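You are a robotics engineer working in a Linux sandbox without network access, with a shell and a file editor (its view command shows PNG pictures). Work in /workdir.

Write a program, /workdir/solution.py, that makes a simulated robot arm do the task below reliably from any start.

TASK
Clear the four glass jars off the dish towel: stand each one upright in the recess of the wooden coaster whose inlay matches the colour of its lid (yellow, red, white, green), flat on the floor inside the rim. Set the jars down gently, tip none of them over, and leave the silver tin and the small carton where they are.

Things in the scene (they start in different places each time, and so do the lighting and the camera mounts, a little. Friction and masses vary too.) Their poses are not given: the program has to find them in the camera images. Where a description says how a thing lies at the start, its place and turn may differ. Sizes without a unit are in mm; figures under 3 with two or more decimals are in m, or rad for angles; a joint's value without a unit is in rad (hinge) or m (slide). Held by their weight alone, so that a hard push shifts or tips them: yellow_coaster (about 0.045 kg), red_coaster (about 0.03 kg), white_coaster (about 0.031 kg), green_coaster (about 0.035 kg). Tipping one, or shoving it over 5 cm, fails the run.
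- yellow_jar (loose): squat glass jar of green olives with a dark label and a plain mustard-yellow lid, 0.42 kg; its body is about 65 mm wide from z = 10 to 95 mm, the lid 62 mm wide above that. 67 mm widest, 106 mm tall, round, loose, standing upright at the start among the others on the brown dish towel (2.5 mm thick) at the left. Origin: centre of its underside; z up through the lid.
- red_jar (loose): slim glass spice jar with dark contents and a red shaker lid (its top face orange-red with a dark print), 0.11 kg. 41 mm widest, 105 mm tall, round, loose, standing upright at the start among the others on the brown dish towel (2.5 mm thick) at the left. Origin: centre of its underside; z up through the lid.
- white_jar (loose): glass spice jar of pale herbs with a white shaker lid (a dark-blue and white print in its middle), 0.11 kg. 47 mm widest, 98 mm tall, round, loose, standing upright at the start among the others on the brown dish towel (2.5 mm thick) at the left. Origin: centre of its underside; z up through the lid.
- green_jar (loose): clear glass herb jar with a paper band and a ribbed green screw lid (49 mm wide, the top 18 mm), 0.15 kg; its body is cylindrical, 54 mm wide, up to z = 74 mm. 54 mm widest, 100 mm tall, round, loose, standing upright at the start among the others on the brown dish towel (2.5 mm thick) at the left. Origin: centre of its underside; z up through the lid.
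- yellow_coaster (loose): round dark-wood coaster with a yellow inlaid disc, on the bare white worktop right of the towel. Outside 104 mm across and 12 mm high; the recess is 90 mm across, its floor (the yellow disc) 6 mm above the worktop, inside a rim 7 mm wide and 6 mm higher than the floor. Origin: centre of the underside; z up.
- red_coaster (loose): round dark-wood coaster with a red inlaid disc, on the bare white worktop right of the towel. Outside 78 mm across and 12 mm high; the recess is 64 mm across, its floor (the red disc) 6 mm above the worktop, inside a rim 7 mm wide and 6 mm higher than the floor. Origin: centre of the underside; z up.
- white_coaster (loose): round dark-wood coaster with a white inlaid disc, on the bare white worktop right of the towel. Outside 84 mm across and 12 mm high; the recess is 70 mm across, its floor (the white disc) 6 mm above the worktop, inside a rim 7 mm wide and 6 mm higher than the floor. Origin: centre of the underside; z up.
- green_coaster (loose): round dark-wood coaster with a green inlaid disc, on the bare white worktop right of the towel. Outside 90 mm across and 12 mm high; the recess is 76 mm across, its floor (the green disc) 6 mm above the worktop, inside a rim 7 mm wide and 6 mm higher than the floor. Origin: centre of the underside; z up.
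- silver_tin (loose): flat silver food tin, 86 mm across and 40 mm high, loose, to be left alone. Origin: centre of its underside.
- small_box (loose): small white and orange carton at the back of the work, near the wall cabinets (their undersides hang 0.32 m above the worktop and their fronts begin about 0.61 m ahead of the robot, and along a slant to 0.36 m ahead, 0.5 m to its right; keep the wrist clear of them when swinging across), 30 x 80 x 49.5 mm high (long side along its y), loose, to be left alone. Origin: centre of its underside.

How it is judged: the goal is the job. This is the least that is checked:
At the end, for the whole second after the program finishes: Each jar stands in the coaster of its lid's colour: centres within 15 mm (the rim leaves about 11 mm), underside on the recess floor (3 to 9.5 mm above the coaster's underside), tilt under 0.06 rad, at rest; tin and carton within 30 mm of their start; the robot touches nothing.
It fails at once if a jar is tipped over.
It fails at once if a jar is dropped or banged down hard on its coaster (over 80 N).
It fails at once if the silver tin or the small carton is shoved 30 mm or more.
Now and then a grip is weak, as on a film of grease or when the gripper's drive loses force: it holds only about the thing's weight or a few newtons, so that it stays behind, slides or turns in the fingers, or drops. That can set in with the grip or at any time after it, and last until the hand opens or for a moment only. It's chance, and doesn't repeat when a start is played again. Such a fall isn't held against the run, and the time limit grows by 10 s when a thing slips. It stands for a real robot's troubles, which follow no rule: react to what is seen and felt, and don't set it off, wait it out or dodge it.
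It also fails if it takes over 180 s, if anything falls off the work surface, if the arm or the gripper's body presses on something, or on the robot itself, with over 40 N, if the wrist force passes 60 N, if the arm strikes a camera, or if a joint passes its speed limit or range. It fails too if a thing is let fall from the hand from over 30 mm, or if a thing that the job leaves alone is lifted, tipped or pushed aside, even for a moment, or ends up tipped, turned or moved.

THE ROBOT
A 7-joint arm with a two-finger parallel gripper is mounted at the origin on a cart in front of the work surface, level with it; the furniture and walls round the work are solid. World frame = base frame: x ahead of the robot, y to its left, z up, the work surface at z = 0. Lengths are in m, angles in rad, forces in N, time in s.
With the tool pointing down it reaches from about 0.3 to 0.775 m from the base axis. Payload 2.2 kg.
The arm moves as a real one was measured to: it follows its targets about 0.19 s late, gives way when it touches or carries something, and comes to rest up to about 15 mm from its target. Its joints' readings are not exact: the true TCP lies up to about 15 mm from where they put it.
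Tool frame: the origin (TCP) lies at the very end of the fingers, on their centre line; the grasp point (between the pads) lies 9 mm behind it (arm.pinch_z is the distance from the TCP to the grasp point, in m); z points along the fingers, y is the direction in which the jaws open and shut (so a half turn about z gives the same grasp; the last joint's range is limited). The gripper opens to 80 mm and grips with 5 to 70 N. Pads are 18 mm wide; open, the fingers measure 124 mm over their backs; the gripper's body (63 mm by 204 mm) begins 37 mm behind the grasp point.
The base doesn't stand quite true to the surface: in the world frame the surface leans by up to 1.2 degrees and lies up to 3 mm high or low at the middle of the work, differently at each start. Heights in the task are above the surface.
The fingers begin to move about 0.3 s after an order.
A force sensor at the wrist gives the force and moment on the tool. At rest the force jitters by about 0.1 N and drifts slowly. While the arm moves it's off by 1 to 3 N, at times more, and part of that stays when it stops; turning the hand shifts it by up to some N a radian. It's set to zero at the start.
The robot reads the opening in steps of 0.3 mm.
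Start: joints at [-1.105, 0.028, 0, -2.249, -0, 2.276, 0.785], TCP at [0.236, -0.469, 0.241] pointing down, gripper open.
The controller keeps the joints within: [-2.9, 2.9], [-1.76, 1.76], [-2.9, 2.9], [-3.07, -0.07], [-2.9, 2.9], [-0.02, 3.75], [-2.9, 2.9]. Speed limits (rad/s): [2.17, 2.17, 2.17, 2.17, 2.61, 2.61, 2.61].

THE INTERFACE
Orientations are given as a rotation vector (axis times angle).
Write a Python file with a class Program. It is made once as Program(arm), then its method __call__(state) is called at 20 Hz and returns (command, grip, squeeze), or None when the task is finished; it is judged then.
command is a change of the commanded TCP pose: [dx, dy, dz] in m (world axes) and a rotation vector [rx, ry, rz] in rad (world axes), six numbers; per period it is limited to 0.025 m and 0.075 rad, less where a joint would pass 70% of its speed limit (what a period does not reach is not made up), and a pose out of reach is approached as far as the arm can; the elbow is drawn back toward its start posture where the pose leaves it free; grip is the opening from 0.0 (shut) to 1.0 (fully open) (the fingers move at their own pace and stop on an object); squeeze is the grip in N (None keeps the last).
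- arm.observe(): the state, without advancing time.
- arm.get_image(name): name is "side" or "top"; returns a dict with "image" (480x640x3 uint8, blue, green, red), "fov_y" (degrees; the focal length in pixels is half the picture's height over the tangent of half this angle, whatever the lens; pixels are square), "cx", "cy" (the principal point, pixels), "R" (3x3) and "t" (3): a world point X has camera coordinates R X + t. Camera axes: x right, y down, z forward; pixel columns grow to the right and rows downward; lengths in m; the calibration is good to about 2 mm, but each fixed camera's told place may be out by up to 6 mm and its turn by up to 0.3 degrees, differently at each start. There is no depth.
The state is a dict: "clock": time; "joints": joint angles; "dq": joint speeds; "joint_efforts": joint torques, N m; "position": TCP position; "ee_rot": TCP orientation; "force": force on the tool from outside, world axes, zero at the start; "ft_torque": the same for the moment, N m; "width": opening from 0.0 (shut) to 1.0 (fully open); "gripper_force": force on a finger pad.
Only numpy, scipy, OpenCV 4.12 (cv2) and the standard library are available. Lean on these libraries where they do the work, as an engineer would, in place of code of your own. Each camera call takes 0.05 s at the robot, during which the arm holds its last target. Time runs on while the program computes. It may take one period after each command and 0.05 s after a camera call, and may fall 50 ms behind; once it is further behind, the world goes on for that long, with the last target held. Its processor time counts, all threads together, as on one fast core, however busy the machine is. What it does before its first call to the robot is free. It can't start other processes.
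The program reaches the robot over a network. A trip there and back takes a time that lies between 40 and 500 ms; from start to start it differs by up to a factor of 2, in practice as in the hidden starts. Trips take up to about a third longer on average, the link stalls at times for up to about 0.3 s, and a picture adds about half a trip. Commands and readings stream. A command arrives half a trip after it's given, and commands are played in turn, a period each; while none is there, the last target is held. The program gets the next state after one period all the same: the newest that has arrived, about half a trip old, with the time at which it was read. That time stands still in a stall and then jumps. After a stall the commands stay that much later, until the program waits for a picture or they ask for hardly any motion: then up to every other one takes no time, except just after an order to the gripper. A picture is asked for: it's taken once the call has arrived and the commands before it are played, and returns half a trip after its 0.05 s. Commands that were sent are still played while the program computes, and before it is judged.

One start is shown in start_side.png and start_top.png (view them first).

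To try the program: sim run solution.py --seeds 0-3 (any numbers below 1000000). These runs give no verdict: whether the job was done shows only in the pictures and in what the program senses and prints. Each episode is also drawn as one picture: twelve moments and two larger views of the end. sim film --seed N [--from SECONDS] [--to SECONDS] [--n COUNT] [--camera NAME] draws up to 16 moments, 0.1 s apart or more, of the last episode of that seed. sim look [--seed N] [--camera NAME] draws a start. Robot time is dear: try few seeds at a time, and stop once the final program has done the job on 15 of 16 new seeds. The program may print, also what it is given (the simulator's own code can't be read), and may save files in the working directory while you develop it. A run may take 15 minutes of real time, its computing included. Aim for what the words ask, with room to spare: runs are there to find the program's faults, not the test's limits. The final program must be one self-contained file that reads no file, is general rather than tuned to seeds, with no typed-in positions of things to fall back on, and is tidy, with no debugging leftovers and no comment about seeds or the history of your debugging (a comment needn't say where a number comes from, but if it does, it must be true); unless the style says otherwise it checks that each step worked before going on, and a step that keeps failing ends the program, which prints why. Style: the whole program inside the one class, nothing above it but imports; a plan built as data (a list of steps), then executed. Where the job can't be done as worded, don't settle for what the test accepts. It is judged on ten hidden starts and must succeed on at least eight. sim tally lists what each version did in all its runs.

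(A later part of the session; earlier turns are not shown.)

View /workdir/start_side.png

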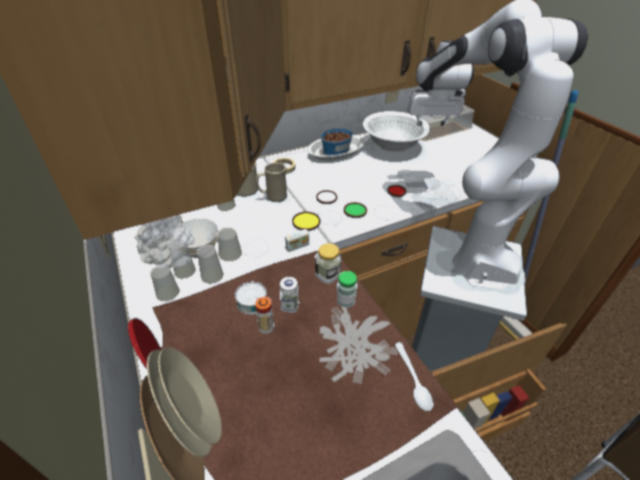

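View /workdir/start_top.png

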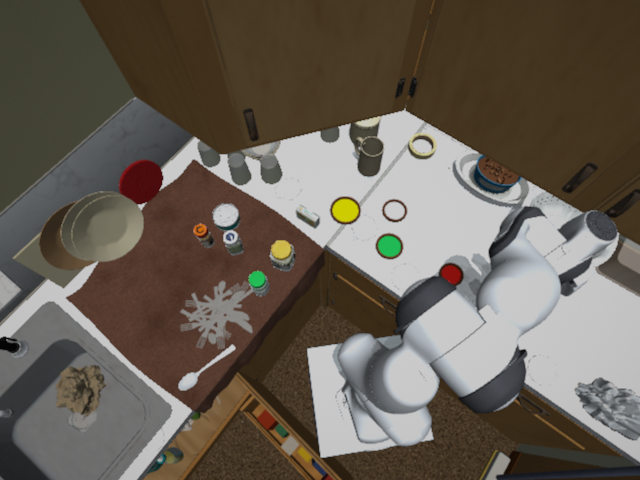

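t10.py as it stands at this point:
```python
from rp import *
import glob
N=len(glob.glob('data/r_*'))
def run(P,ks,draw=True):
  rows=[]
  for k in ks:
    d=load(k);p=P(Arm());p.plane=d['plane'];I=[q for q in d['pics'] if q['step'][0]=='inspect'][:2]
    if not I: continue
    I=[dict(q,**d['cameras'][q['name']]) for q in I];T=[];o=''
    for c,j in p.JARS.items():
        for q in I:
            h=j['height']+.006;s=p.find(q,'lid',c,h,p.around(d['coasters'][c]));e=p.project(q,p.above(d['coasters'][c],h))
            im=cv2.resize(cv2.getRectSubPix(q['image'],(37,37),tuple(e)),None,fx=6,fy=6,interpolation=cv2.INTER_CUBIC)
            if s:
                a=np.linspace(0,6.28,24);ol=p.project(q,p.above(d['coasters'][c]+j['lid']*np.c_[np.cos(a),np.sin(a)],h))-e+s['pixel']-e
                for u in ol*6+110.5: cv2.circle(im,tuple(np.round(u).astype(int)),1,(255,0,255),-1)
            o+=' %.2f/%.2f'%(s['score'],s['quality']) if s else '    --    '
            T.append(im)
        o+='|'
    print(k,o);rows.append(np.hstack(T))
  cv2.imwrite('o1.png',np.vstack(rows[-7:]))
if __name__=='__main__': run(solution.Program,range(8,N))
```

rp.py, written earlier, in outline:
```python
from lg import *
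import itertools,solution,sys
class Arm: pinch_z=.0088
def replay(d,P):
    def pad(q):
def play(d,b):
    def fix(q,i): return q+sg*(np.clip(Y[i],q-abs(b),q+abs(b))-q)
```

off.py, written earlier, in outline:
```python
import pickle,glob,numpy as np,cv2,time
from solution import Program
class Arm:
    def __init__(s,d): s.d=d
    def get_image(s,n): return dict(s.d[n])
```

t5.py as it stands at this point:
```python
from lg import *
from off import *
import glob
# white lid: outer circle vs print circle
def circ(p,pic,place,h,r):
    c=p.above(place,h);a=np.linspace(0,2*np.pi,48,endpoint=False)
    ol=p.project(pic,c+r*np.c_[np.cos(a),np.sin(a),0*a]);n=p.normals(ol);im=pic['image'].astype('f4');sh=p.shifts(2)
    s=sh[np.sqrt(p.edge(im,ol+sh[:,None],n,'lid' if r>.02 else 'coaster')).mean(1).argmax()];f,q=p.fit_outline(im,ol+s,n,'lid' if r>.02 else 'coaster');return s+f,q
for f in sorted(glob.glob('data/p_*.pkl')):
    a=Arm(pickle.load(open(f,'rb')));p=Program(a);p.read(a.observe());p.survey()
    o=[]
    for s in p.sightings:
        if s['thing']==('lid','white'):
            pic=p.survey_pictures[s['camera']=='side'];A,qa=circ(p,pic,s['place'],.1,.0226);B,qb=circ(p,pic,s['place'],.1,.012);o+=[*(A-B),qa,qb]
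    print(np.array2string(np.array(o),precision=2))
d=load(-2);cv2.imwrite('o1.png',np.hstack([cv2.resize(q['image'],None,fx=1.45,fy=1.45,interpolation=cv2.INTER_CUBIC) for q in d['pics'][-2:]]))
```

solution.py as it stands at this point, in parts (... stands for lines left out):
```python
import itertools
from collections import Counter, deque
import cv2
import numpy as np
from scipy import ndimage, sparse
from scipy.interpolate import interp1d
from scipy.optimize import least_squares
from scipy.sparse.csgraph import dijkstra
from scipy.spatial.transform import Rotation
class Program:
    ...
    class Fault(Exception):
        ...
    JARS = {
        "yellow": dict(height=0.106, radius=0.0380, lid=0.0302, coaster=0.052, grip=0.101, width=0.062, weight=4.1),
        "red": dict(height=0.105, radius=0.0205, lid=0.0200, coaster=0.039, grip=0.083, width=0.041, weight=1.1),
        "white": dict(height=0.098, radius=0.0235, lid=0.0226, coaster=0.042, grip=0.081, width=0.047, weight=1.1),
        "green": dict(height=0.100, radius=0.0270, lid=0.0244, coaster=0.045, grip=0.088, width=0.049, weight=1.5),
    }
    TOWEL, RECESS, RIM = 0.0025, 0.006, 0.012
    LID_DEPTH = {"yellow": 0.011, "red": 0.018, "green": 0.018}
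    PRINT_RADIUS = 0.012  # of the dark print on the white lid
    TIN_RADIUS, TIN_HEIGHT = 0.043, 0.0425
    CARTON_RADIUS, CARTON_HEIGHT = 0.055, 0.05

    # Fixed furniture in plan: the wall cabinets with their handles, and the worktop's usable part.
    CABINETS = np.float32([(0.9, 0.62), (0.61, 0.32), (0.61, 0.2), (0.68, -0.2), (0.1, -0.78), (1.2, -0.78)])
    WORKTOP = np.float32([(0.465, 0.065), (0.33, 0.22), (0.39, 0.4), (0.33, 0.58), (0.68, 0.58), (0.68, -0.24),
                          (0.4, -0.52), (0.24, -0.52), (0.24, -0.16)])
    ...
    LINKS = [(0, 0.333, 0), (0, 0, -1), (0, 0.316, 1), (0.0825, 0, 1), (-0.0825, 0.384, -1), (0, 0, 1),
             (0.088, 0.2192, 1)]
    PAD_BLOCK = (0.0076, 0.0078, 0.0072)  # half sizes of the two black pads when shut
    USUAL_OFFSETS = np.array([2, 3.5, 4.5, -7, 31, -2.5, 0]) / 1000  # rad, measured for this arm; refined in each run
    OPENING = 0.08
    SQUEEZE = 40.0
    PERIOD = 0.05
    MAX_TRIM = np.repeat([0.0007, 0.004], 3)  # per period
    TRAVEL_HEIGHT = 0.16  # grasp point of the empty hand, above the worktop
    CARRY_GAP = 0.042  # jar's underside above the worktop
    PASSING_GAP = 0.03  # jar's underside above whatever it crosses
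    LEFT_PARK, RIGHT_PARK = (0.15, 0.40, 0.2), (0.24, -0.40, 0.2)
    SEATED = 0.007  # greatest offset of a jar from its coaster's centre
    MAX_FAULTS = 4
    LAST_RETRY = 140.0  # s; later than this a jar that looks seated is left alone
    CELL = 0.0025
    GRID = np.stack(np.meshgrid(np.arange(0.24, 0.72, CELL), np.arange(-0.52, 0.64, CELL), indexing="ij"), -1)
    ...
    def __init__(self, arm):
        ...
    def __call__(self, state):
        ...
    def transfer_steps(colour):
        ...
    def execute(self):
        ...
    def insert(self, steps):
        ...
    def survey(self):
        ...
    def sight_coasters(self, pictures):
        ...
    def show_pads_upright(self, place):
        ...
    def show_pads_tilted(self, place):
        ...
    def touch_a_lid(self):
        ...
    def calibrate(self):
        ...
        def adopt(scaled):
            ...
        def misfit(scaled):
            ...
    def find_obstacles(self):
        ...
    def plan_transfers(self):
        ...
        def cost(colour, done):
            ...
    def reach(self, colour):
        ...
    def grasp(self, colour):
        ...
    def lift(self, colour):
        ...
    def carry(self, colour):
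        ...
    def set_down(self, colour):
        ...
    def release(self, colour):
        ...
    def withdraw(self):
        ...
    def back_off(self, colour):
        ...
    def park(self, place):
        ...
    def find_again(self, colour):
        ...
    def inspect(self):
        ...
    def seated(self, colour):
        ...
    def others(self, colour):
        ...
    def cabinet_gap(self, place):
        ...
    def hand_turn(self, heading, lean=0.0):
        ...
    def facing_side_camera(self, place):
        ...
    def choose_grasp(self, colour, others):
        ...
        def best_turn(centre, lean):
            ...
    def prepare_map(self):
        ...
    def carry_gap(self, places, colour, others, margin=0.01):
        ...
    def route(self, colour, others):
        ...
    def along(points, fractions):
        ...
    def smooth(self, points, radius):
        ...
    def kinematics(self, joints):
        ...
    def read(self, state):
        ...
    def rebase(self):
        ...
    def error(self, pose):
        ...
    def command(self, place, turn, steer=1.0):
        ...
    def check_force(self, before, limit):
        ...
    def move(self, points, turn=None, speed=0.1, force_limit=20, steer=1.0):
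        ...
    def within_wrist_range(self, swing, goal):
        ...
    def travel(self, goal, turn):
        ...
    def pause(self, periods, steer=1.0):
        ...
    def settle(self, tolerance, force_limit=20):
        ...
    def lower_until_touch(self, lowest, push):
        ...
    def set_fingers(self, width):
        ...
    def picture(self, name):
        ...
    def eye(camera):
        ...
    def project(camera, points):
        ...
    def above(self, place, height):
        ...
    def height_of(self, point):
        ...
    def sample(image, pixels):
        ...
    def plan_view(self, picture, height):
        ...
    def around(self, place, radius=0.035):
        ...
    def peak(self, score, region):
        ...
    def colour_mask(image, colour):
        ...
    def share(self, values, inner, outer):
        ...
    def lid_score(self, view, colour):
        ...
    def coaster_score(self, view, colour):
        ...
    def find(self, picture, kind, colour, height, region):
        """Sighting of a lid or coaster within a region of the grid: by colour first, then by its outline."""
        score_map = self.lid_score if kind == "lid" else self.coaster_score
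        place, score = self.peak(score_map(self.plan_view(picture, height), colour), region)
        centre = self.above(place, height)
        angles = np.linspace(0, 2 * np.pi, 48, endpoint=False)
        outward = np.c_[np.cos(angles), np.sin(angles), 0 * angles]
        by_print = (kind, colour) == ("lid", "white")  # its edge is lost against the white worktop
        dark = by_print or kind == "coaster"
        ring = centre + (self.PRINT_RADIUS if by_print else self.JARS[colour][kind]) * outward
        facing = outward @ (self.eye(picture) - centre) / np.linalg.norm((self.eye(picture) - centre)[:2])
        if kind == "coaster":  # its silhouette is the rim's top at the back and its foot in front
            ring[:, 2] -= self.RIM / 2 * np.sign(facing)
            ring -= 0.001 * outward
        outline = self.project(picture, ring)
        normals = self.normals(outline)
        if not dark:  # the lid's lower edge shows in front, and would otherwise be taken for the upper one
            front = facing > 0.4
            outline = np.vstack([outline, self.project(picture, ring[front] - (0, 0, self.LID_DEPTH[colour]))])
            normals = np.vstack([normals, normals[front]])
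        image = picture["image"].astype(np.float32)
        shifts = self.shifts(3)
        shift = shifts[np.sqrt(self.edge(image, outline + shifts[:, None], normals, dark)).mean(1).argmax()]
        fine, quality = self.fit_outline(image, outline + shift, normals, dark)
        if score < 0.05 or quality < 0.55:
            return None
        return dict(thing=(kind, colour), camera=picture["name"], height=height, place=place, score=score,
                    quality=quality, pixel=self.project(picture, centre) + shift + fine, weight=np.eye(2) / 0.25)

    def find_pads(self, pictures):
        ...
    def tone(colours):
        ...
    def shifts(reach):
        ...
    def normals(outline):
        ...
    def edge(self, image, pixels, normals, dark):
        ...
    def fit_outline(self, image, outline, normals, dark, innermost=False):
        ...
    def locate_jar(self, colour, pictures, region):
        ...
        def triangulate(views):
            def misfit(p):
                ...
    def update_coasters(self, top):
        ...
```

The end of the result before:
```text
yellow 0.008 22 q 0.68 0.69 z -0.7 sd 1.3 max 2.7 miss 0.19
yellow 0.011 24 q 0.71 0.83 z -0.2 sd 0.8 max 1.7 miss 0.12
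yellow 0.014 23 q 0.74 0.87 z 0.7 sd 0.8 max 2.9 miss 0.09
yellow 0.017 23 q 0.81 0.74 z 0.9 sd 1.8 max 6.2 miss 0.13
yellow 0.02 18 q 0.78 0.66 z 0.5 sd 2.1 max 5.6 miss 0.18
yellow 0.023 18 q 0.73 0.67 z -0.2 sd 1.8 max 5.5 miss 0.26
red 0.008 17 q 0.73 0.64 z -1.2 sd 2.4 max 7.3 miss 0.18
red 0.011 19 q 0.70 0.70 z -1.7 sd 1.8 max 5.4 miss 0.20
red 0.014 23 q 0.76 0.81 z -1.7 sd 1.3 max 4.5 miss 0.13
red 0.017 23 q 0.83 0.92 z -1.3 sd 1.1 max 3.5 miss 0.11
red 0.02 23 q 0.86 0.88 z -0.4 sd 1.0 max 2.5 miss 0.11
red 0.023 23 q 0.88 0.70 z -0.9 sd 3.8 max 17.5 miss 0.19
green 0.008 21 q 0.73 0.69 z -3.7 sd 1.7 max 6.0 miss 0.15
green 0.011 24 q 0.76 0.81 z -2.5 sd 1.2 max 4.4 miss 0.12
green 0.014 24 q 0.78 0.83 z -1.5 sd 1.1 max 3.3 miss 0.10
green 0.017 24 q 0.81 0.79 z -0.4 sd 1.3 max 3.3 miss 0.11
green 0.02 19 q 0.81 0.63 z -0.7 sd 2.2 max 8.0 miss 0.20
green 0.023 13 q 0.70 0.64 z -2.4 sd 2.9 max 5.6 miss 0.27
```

```bash
cd /workdir; sed -i 's/LID_DEPTH = {"yellow": 0.011, "red": 0.018, "green": 0.018}/LID_DEPTH = {"yellow": 0.012, "red": 0.019, "green": 0.016}  # as seen in the pictures/' solution.py; python3 t10.py
cat > t12.py <<'E'
from rp import *
import glob
S=[pickle.load(open(f,'rb')) for f in sorted(glob.glob('data/p_*.pkl'))]
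for f in sorted(glob.glob('data/r_*'))[12:]:
    d=pickle.load(open(f,'rb'));S.append({q['name']:dict(q['told'],image=q['image']) for q in d['pics'][:2]})
import off
for d in S:
    o=[]
    for g in(1,.5):
        a=off.Arm({n:dict(q,image=(q['image']*g).astype('u1')) for n,q in d.items()});p=solution.Program(a);p.read(a.observe())
        try: p.survey();p.find_obstacles()
        except Exception as e: print(g,repr(e));continue
        X=np.array([p.jars[c] for c in p.JARS]+[p.coasters.get(c,[np.nan]*2) for c in p.JARS]+[c for c,_,_ in p.low_obstacles])
        if g==1:X0=X
        print(len(p.sightings),'%.2f'%min(s['score'] for s in p.sightings if s['camera']=='top'),'%.2f'%min(s['quality'] for s in p.sightings if s['camera']=='top'),[r for _,r,_ in p.low_obstacles],np.abs(X-X0).max(1)*1e3 if g<1 else X[-1]*100,end=' ')
    print()
# whole-grid search, as used after a slip, in every parked picture pair
for k in range(8,len(glob.glob('data/r_*'))):
    d=load(k);p=solution.Program(Arm());p.plane=d['plane'];I=[dict(q,**d['cameras'][q['name']]) for q in d['pics'] if q['step'][0]=='inspect'][:2]
    print(k,[((p.jars[c]-d['coasters'][c])*1e3).round(1).tolist()+[round(float(p.floors[c])*1e3)] if p.locate_jar(c,I,True) else None for c in p.JARS])
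E
python3 t12.py
```

View /workdir/o1.png

```text
8  0.99/0.79 0.85/0.80| 0.91/0.86 0.70/0.88| 1.00/1.00 0.22/1.00| 1.00/0.88 0.95/0.83|
9  0.99/0.79 0.81/0.86| 0.92/0.88 0.81/0.82| 1.00/1.00 0.15/0.92| 0.99/0.80 0.94/0.83|
10  0.99/0.86 0.94/0.98| 0.92/0.89 0.94/0.78| 1.00/1.00    --    | 1.00/0.82 0.95/0.79|
11  0.98/0.69 0.78/0.82| 0.74/0.85    --    | 1.00/1.00    --    | 1.00/0.73 0.85/0.82|
12  0.99/0.71 0.86/0.72| 0.92/0.88 0.35/0.86| 1.00/1.00 0.07/1.00| 0.99/0.70 0.82/0.73|
13  0.95/0.73 0.91/0.89| 0.92/0.83 0.87/0.88| 1.00/1.00 0.24/0.98| 0.98/0.86 0.77/0.77|
14  0.99/0.69 0.83/0.79| 0.84/0.86 0.83/0.82| 1.00/1.00 0.46/1.00| 0.97/0.91 0.86/0.82|
15  0.97/0.77 0.91/0.86| 0.77/0.78 0.87/0.85| 1.00/1.00 0.39/0.90| 0.99/0.79 0.85/0.85|
16  0.96/0.73 0.91/0.86| 0.62/0.89 0.81/0.88| 1.00/1.00 0.39/1.00| 0.99/0.88 0.72/0.89|
17  0.99/0.76 0.93/0.86| 0.90/0.88 0.82/0.89| 1.00/1.00 0.17/1.00| 1.00/0.91 0.78/0.76|
18  0.99/0.74 0.92/0.86| 0.92/0.89 0.87/0.82| 1.00/1.00 0.74/0.94| 1.00/0.79 0.77/0.78|
19  0.98/0.73 0.89/0.68| 0.92/0.73 0.74/0.70| 1.00/1.00 0.17/0.96| 0.98/0.75 0.83/0.73|
16 0.91 0.70 [0.043, 0.055] [62.3 13. ] 16 0.89 0.67 [0.043, 0.055] [2.5 2.5 2.5 0.  0.  0.  0.  0.  0.  0. ] 
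15 0.89 0.67 [0.043, 0.055] [60.  15.5] 15 0.86 0.67 [0.043, 0.055] [2.5 2.5 0.  0.  0.  0.  0.  0.  0.  0. ] 
16 0.89 0.61 [0.043, 0.055] [60. 14.] 16 0.91 0.62 [0.043, 0.055] [2.5 2.5 2.5 0.  0.  0.  2.5 0.  0.  0. ] 
15 0.89 0.65 [0.043, 0.055] [61.3 11.5] 15 0.86 0.67 [0.043, 0.055] [0.  2.5 0.  0.  2.5 0.  0.  0.  0.  0. ] 
16 0.91 0.55 [0.043, 0.055] [61.8 11.5] 14 0.89 0.55 [0.043, 0.055] [0.  0.  0.  0.  0.  0.  0.  0.  2.5 2.5] 
15 0.92 0.70 [0.043, 0.055] [60.  12.7] 15 0.90 0.70 [0.043, 0.055] [0.  2.5 0.  0.  0.  0.  0.  0.  0.  0. ] 
16 0.85 0.65 [0.043, 0.055] [60.8 12.2] 16 0.77 0.65 [0.043, 0.055] [0.  0.  2.5 0.  0.  2.5 0.  0.  0.  0. ] 
16 0.94 0.70 [0.043, 0.055] [63.8 11.7] 16 0.89 0.73 [0.043, 0.055] [2.5 0.  2.5 2.5 0.  0.  0.  0.  2.5 0. ] 
16 0.94 0.67 [0.043, 0.055] [62.8 12.2] 16 0.91 0.67 [0.043, 0.055] [0.  2.5 0.  0.  0.  0.  0.  0.  0.  0. ] 
15 0.93 0.66 [0.043, 0.055] [61.3 13. ] 14 0.90 0.74 [0.043, 0.055] [2.5 0.  2.5 0.  0.  0.  0.  0.  0.  0. ] 
16 0.86 0.71 [0.043, 0.055] [59.5 12.7] 14 0.76 0.71 [0.043, 0.055] [2.5 0.  0.  0.  0.  0.  2.5 0.  2.5 2.5] 
15 0.91 0.67 [0.043, 0.055] [64.  -4.8] 13 0.84 0.71 [0.043, 0.055] [2.5 2.5 2.5 2.5 0.  0.  0.  0.  0.  0. ] 
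15 0.91 0.68 [0.043, 0.055] [63.8 -5. ] 13 0.85 0.73 [0.043, 0.055] [2.5 2.5 2.5 2.5 0.  0.  0.  0.  0.  0. ] 
16 0.89 0.65 [0.043, 0.055] [56.3  9.5] 16 0.85 0.68 [0.043, 0.055] [2.5 2.5 0.  0.  0.  0.  0.  0.  2.5 0. ] 
16 0.92 0.65 [0.043, 0.055] [62.3 11. ] 16 0.88 0.62 [0.043, 0.055] [0.  2.5 0.  0.  0.  0.  0.  0.  2.5 0. ] 
15 0.89 0.70 [0.043, 0.055] [61.5 11.2] 15 0.77 0.71 [0.043, 0.055] [0.  0.  0.  0.  0.  0.  0.  0.  0.  2.5] 
16 0.84 0.70 [0.043, 0.055] [61.3 13. ] 16 0.79 0.68 [0.043, 0.055] [2.5 2.5 0.  0.  0.  0.  0.  0.  0.  2.5] 
15 0.93 0.68 [0.043, 0.055] [60.3  9.5] 14 0.89 0.67 [0.043, 0.055] [0.  0.  0.  2.5 0.  0.  nan 0.  0.  2.5] 
16 0.92 0.68 [0.043, 0.055] [56.  11.5] 16 0.91 0.65 [0.043, 0.055] [2.5 2.5 2.5 0.  0.  0.  0.  0.  2.5 2.5] 
15 0.92 0.65 [0.043, 0.055] [58.3  9.2] 13 0.92 0.65 [0.043, 0.055] [2.5 2.5 0.  0.  nan 0.  2.5 0.  2.5 0. ] 
8 [[2.5, 1.4, 6], [2.6, 0.5, 5], [0.9, 1.2, 6], [4.6, 0.0, 4]]
9 [[3.9, -0.3, 5], [3.0, 0.2, 4], [2.5, 0.3, 7], [3.4, 0.7, 5]]
10 [[1.0, 1.2, 6], [1.3, 0.7, 5], [1.4, 0.7, 4], [2.6, 1.8, 4]]
11 [[1.0, 2.0, 5], [-0.7, 0.9, 4], [3.3, -2.7, 4], [2.6, 0.9, 5]]
12 [[0.9, 0.4, 5], [2.7, 1.1, 4], [3.1, -0.7, 7], [1.0, -0.7, 4]]
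13 [[3.6, 0.7, 5], [2.9, 1.0, 4], [4.8, -0.6, 6], [4.1, -2.5, 4]]
14 [[-0.4, 1.4, 7], [-1.4, 1.8, 6], [3.0, -0.4, 7], [1.2, 1.1, 4]]
15 [[2.4, 0.1, 6], [-0.8, 0.8, 3], [2.5, 0.9, 6], [1.5, 1.9, 4]]
16 [[3.0, -0.5, 5], [0.5, -1.6, 3], [0.3, -0.5, 5], [1.4, 0.7, 5]]
17 [[0.9, 0.2, 6], [0.6, -0.0, 5], [2.0, -0.4, 5], [0.5, -0.1, 3]]
18 [[0.2, 1.7, 5], [1.6, 0.1, 4], [1.7, 1.3, 7], [3.3, -1.4, 4]]
19 [[4.8, 1.7, 5], [0.4, 2.0, 5], [1.1, 0.9, 4], [1.5, 0.7, 4]]
```

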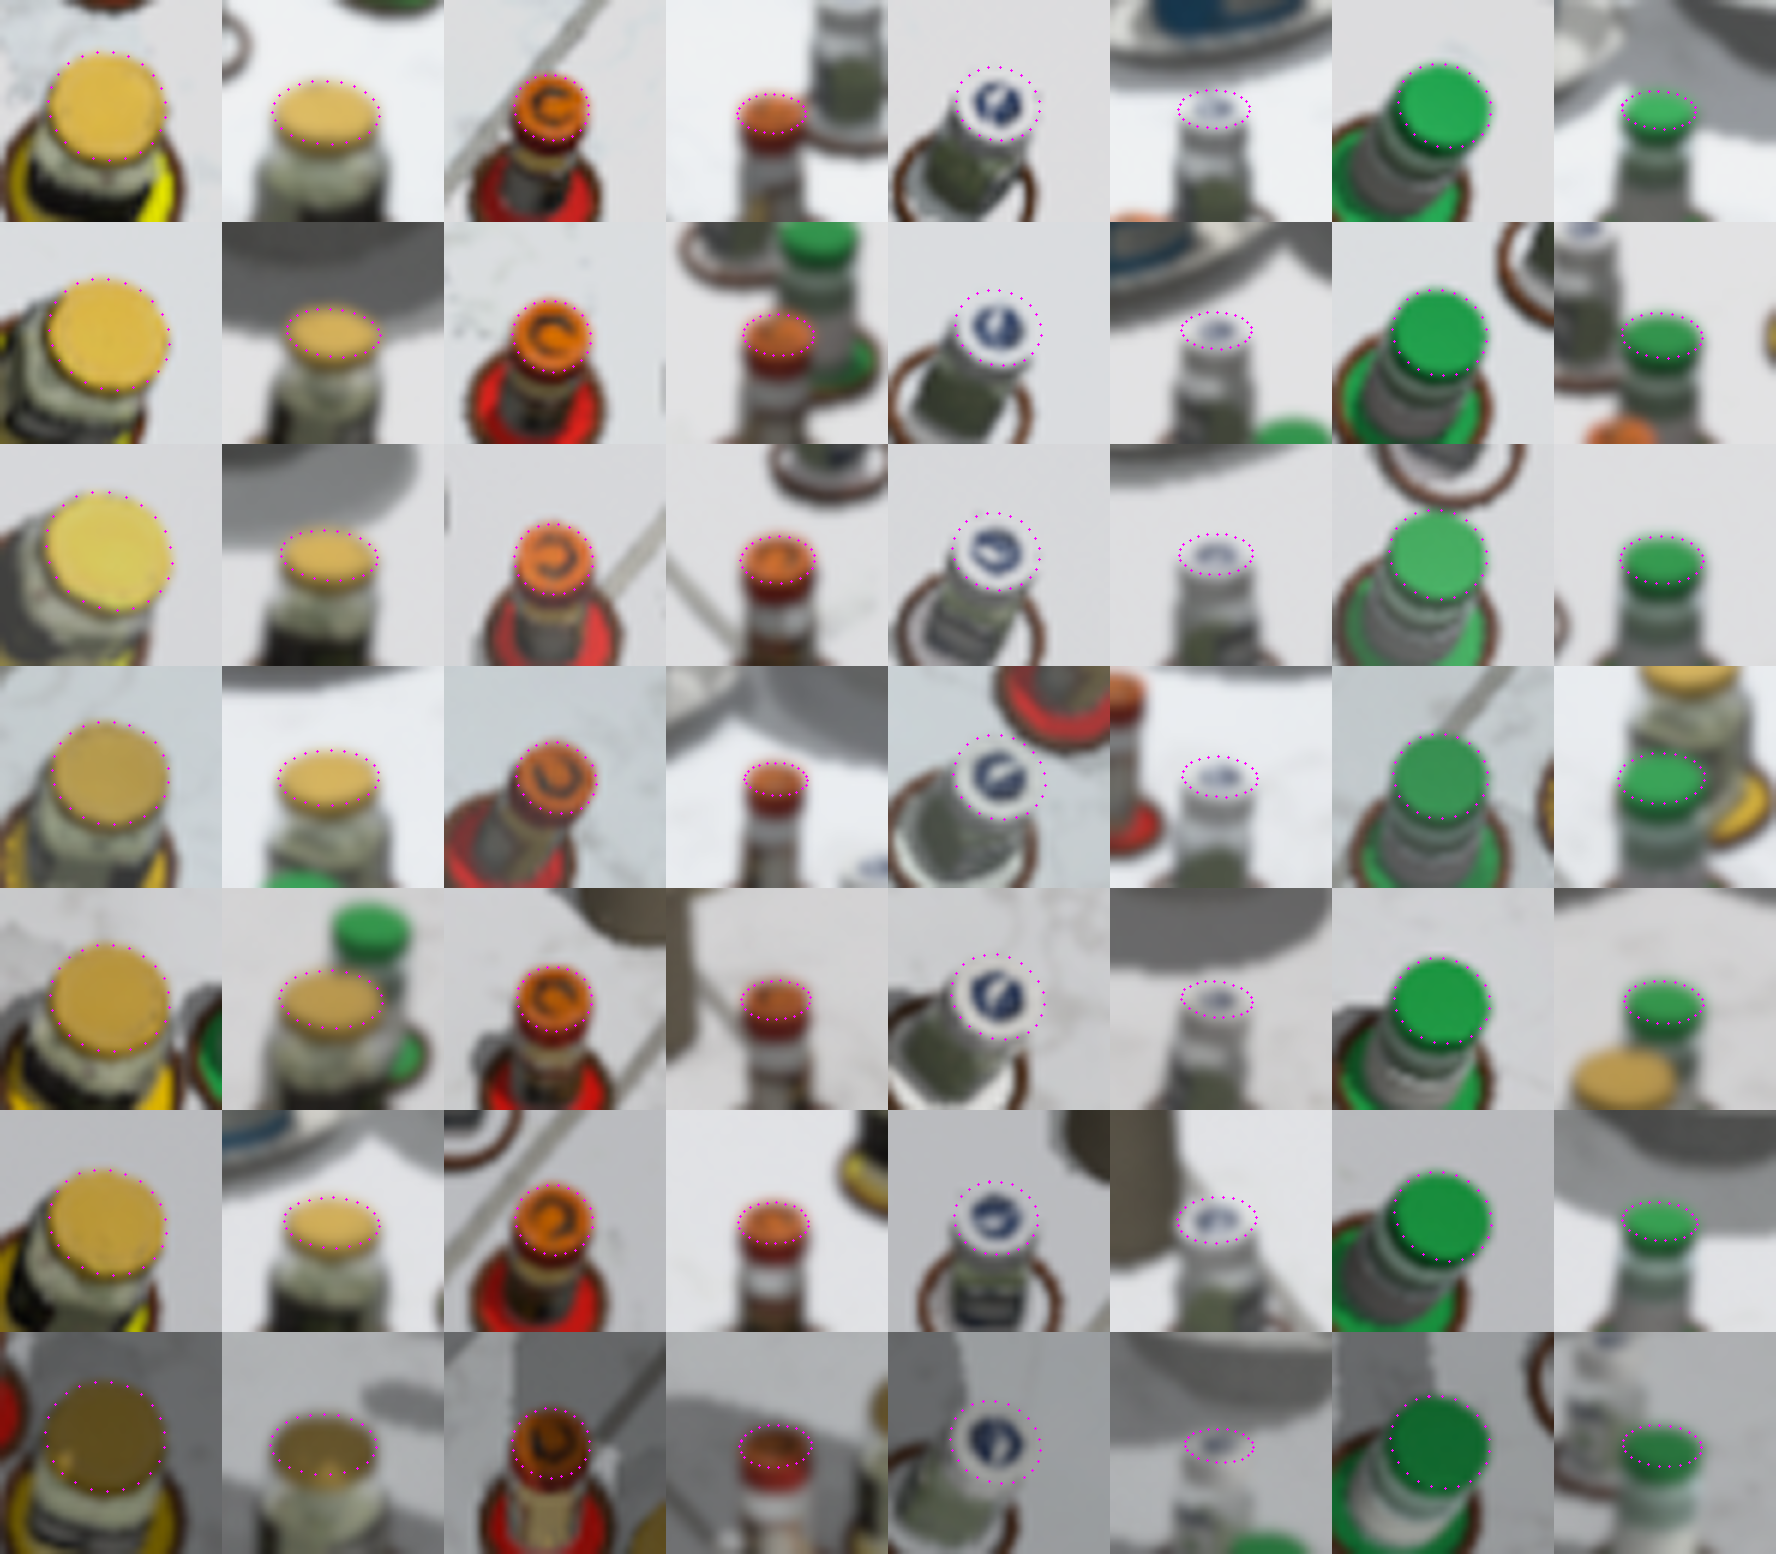

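```bash
cd /workdir; sed -i 's/if score < 0.05 or quality < 0.55:/if score < 0.05 or quality < 0.35:/' solution.py; python3 t12.py | tail -12; awk 'length>120{print FILENAME":"FNR}' solution.py; sim run solution.py --seeds 300-307 | grep -v printed:
```

```text
8 [[2.5, 1.4, 6], [2.6, 0.5, 5], [0.9, 1.2, 6], [4.6, 0.0, 4]]
9 [[3.9, -0.3, 5], [3.0, 0.2, 4], [2.5, 0.3, 7], [3.4, 0.7, 5]]
10 [[1.0, 1.2, 6], [1.3, 0.7, 5], [1.4, 0.7, 4], [2.6, 1.8, 4]]
11 [[1.0, 2.0, 5], [-0.7, 0.9, 4], [3.3, -2.7, 4], [2.6, 0.9, 5]]
12 [[0.9, 0.4, 5], [2.7, 1.1, 4], [3.1, -0.7, 7], [1.0, -0.7, 4]]
13 [[3.6, 0.7, 5], [2.9, 1.0, 4], [4.8, -0.6, 6], [4.1, -2.5, 4]]
14 [[-0.4, 1.4, 7], [-1.4, 1.8, 6], [3.0, -0.4, 7], [1.2, 1.1, 4]]
15 [[2.4, 0.1, 6], [-0.8, 0.8, 3], [2.5, 0.9, 6], [1.5, 1.9, 4]]
16 [[3.0, -0.5, 5], [0.5, -1.6, 3], [0.3, -0.5, 5], [1.4, 0.7, 5]]
17 [[0.9, 0.2, 6], [0.6, -0.0, 5], [2.0, -0.4, 5], [0.5, -0.1, 3]]
18 [[0.2, 1.7, 5], [1.6, 0.1, 4], [1.7, 1.3, 7], [3.3, -1.4, 4]]
19 [[4.8, 1.7, 5], [0.4, 2.0, 5], [1.1, 0.9, 4], [1.5, 0.7, 4]]
seed 300: ran (109.07 s, 1.62 s of it while the program computed)
  peaks (forces smoothed over 0.04 s; joint_speed as a share of its limit): {'wrist_N': 5.76, 'joint_speed': 0.69}
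    All four jars stand in their coasters; mm off centre: yellow 4.3, red 2.5, white 1.5, green 1.7.
seed 301: ran (112.87 s, 1.98 s of it while the program computed)
  peaks (forces smoothed over 0.04 s; joint_speed as a share of its limit): {'wrist_N': 5.8, 'joint_speed': 0.58}
    All four jars stand in their coasters; mm off centre: yellow 3.5, red 1.7, white 2.3, green 3.8.
seed 302: ran (113.88 s, 1.56 s of it while the program computed)
  peaks (forces smoothed over 0.04 s; joint_speed as a share of its limit): {'wrist_N': 7.14, 'joint_speed': 0.59}
    All four jars stand in their coasters; mm off centre: yellow 1.7, red 0.8, white 1.9, green 1.9.
seed 303: ran (113.52 s, 1.85 s of it while the program computed)
  peaks (forces smoothed over 0.04 s; joint_speed as a share of its limit): {'wrist_N': 5.81, 'joint_speed': 0.66}
    All four jars stand in their coasters; mm off centre: yellow 4.0, red 2.4, white 3.1, green 1.7.
seed 304: ran (108.98 s, 1.72 s of it while the program computed)
  peaks (forces smoothed over 0.04 s; joint_speed as a share of its limit): {'wrist_N': 6.16, 'joint_speed': 0.67}
    All four jars stand in their coasters; mm off centre: yellow 3.8, red 2.1, white 3.0, green 5.0.
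seed 305: ran (115.17 s, 1.72 s of it while the program computed)
  peaks (forces smoothed over 0.04 s; joint_speed as a share of its limit): {'wrist_N': 5.75, 'joint_speed': 0.68}
    All four jars stand in their coasters; mm off centre: yellow 4.2, red 2.6, white 2.7, green 3.1.
seed 306: ran (107.51 s, 1.65 s of it while the program computed)
  peaks (forces smoothed over 0.04 s; joint_speed as a share of its limit): {'wrist_N': 5.51, 'joint_speed': 0.66}
    All four jars stand in their coasters; mm off centre: yellow 4.1, red 1.6, white 4.4, green 3.9.
seed 307: ran (115.56 s, 1.7 s of it while the program computed)
  peaks (forces smoothed over 0.04 s; joint_speed as a share of its limit): {'wrist_N': 5.81, 'joint_speed': 0.58}
    All four jars stand in their coasters; mm off centre: yellow 3.3, red 1.3, white 1.3, green 2.5.
seed 300 drawn, picture: /workdir/pics/film_54_300.png
seed 301 drawn, picture: /workdir/pics/film_54_301.png
seed 302 drawn, picture: /workdir/pics/film_54_302.png
seed 303 drawn, picture: /workdir/pics/film_54_303.png
seed 304 drawn, picture: /workdir/pics/film_54_304.png
seed 305 drawn, picture: /workdir/pics/film_54_305.png
seed 306 drawn, picture: /workdir/pics/film_54_306.png
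seed 307 drawn, picture: /workdir/pics/film_54_307.png
8 run
```

```bash
cd /workdir; sim run solution.py --seeds 308-315 | grep -v printed:; python3 - <<'E'
import cv2,glob,numpy as np
T=[]
for s in range(300,316):
    im=cv2.imread(sorted(glob.glob(f'pics/film_*_{s}.png'))[-1])
    a=cv2.resize(im[70:190,90:230],(210,180),interpolation=cv2.INTER_CUBIC);b=cv2.resize(im[815:1055,780:1060],(210,180),interpolation=cv2.INTER_AREA);c=cv2.resize(im[825:985,240:480],(440,293),interpolation=cv2.INTER_CUBIC)[:260,:420]
    t=np.vstack([np.hstack([a,b]),c]);cv2.putText(t,str(s),(4,16),0,.6,(0,255,255),2);T.append(t)
cv2.imwrite('o1.png',np.vstack([np.hstack(T[i:i+4]) for i in range(0,16,4)]))
E
sim tally | tail -8
```

View /workdir/o1.png

```text
seed 308: ran (111.03 s, 1.69 s of it while the program computed)
  peaks (forces smoothed over 0.04 s; joint_speed as a share of its limit): {'wrist_N': 5.94, 'joint_speed': 0.59}
    All four jars stand in their coasters; mm off centre: yellow 1.3, red 2.6, white 1.8, green 3.9.
seed 309: ran (116.2 s, 1.81 s of it while the program computed)
  peaks (forces smoothed over 0.04 s; joint_speed as a share of its limit): {'wrist_N': 6.21, 'joint_speed': 0.67}
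    All four jars stand in their coasters; mm off centre: yellow 2.0, red 3.3, white 4.4, green 3.3.
seed 310: ran (125.48 s, 1.93 s of it while the program computed)
  peaks (forces smoothed over 0.04 s; joint_speed as a share of its limit): {'wrist_N': 5.52, 'joint_speed': 0.62}
    38 s, set_down white: the jar may be standing on the rim
    All four jars stand in their coasters; mm off centre: yellow 1.1, red 2.6, white 1.6, green 1.5.
seed 311: ran (104.99 s, 1.66 s of it while the program computed)
  peaks (forces smoothed over 0.04 s; joint_speed as a share of its limit): {'wrist_N': 6.88, 'joint_speed': 0.64}
    All four jars stand in their coasters; mm off centre: yellow 2.7, red 0.5, white 3.0, green 0.7.
seed 312: ran (113.32 s, 1.57 s of it while the program computed)
  peaks (forces smoothed over 0.04 s; joint_speed as a share of its limit): {'wrist_N': 5.61, 'joint_speed': 0.62}
    All four jars stand in their coasters; mm off centre: yellow 3.0, red 0.9, white 2.2, green 2.6.
seed 313: ran (131.37 s, 1.91 s of it while the program computed)
  peaks (forces smoothed over 0.04 s; joint_speed as a share of its limit): {'wrist_N': 5.85, 'joint_speed': 0.68}
    36 s, set_down green: the jar may be standing on the rim
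    All four jars stand in their coasters; mm off centre: yellow 0.9, red 1.5, white 2.2, green 1.0.
seed 314: ran (113.42 s, 1.62 s of it while the program computed)
  peaks (forces smoothed over 0.04 s; joint_speed as a share of its limit): {'wrist_N': 6.74, 'joint_speed': 0.69}
    49 s: the grip on the green jar is weak, gripping again
    All four jars stand in their coasters; mm off centre: yellow 2.3, red 0.7, white 2.5, green 2.9.
seed 315: ran (112.27 s, 1.78 s of it while the program computed)
  peaks (forces smoothed over 0.04 s; joint_speed as a share of its limit): {'wrist_N': 5.39, 'joint_speed': 0.69}
    All four jars stand in their coasters; mm off centre: yellow 3.7, red 3.0, white 5.5, green 2.5.
seed 308 drawn, picture: /workdir/pics/film_62_308.png
seed 309 drawn, picture: /workdir/pics/film_62_309.png
seed 310 drawn, picture: /workdir/pics/film_62_310.png
seed 311 drawn, picture: /workdir/pics/film_62_311.png
seed 312 drawn, picture: /workdir/pics/film_62_312.png
seed 313 drawn, picture: /workdir/pics/film_62_313.png
seed 314 drawn, picture: /workdir/pics/film_62_314.png
seed 315 drawn, picture: /workdir/pics/film_62_315.png
8 run
version 6, dev.py: 4 runs, on seeds 1-4; peak wrist force 8 N, highest fall 3 mm, largest shift of a thing to be left alone 0 mm
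version 7, exp3.py: 2 runs, on seeds 5-6; peak wrist force 2 N, highest fall 0 mm, largest shift of a thing to be left alone 0 mm
version 8, dev.py: 6 runs, on seeds 7-12; peak wrist force 7 N, highest fall 0 mm, largest shift of a thing to be left alone 0 mm
version 9, dev.py: 4 runs, on seeds 13-16; peak wrist force 8 N, highest fall 0 mm, largest shift of a thing to be left alone 0 mm
version 10, solution.py: 4 runs, on seeds 100-103; peak wrist force 7 N, highest fall 0 mm, largest shift of a thing to be left alone 0 mm
version 11, solution.py: 8 runs, on seeds 200-207; peak wrist force 8 N, highest fall 0 mm, largest shift of a thing to be left alone 0 mm
version 12, dev.py: 2 runs, on seeds 200,205; peak wrist force 6 N, highest fall 0 mm, largest shift of a thing to be left alone 0 mm
version 13, solution.py as it stands: 16 runs, on seeds 300-315; peak wrist force 7 N, highest fall 0 mm, largest shift of a thing to be left alone 0 mm
```

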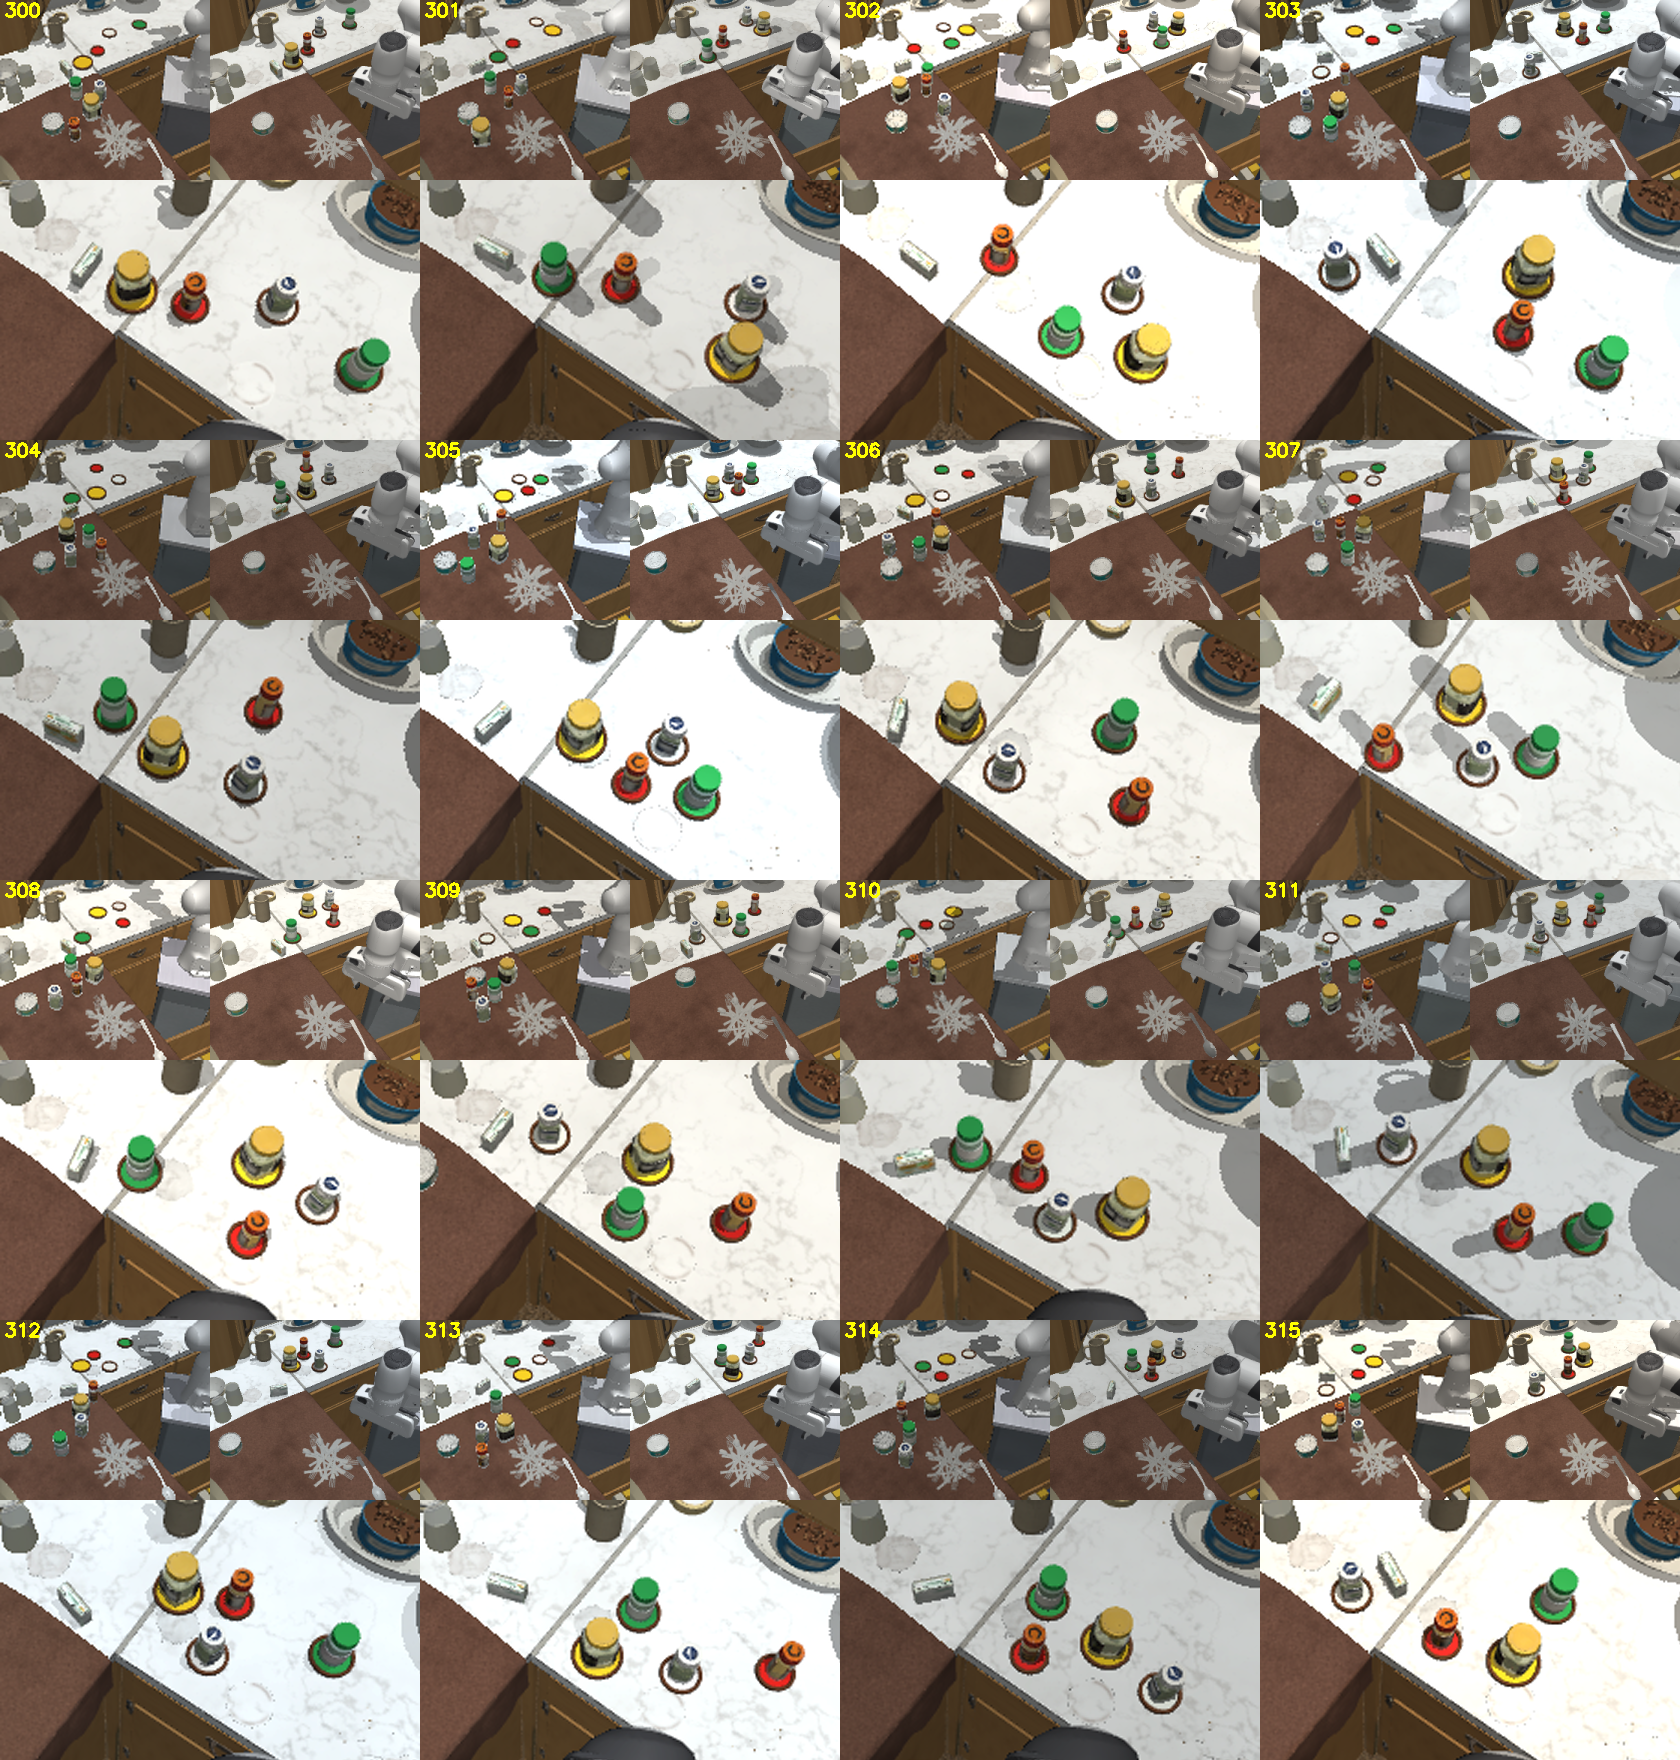

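```bash
cd /workdir; mkdir -p scratch; for f in *.py *.sh *.txt o*.png data; do [ "$f" != solution.py ] && mv "$f" scratch/; done; rm -rf __pycache__; ls; sim tally; grep -n -i 'seed\|dbg\|open(' solution.py
```

```text
pics
scratch
solution.py
start_side.png
start_top.png
versions 1-1: 2 runs
version 2, probe.py: 10 runs, on seeds 2-11; peak wrist force 0 N, highest fall 0 mm, largest shift of a thing to be left alone 0 mm
version 3, exp1.py: 1 runs, on seeds 0; peak wrist force 2 N, highest fall 0 mm, largest shift of a thing to be left alone 0 mm
version 4, exp2.py: 1 runs, on seeds 0; peak wrist force 5 N, highest fall 0 mm, largest shift of a thing to be left alone 0 mm
version 5, dev.py: 2 runs, on seeds 0-1; peak wrist force 7 N, highest fall 0 mm, largest shift of a thing to be left alone 0 mm
version 6, dev.py: 4 runs, on seeds 1-4; peak wrist force 8 N, highest fall 3 mm, largest shift of a thing to be left alone 0 mm
version 7, exp3.py: 2 runs, on seeds 5-6; peak wrist force 2 N, highest fall 0 mm, largest shift of a thing to be left alone 0 mm
version 8, dev.py: 6 runs, on seeds 7-12; peak wrist force 7 N, highest fall 0 mm, largest shift of a thing to be left alone 0 mm
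version 9, dev.py: 4 runs, on seeds 13-16; peak wrist force 8 N, highest fall 0 mm, largest shift of a thing to be left alone 0 mm
version 10, solution.py: 4 runs, on seeds 100-103; peak wrist force 7 N, highest fall 0 mm, largest shift of a thing to be left alone 0 mm
version 11, solution.py: 8 runs, on seeds 200-207; peak wrist force 8 N, highest fall 0 mm, largest shift of a thing to be left alone 0 mm
version 12, dev.py: 2 runs, on seeds 200,205; peak wrist force 6 N, highest fall 0 mm, largest shift of a thing to be left alone 0 mm
version 13, solution.py as it stands: 16 runs, on seeds 300-315; peak wrist force 7 N, highest fall 0 mm, largest shift of a thing to be left alone 0 mm
```

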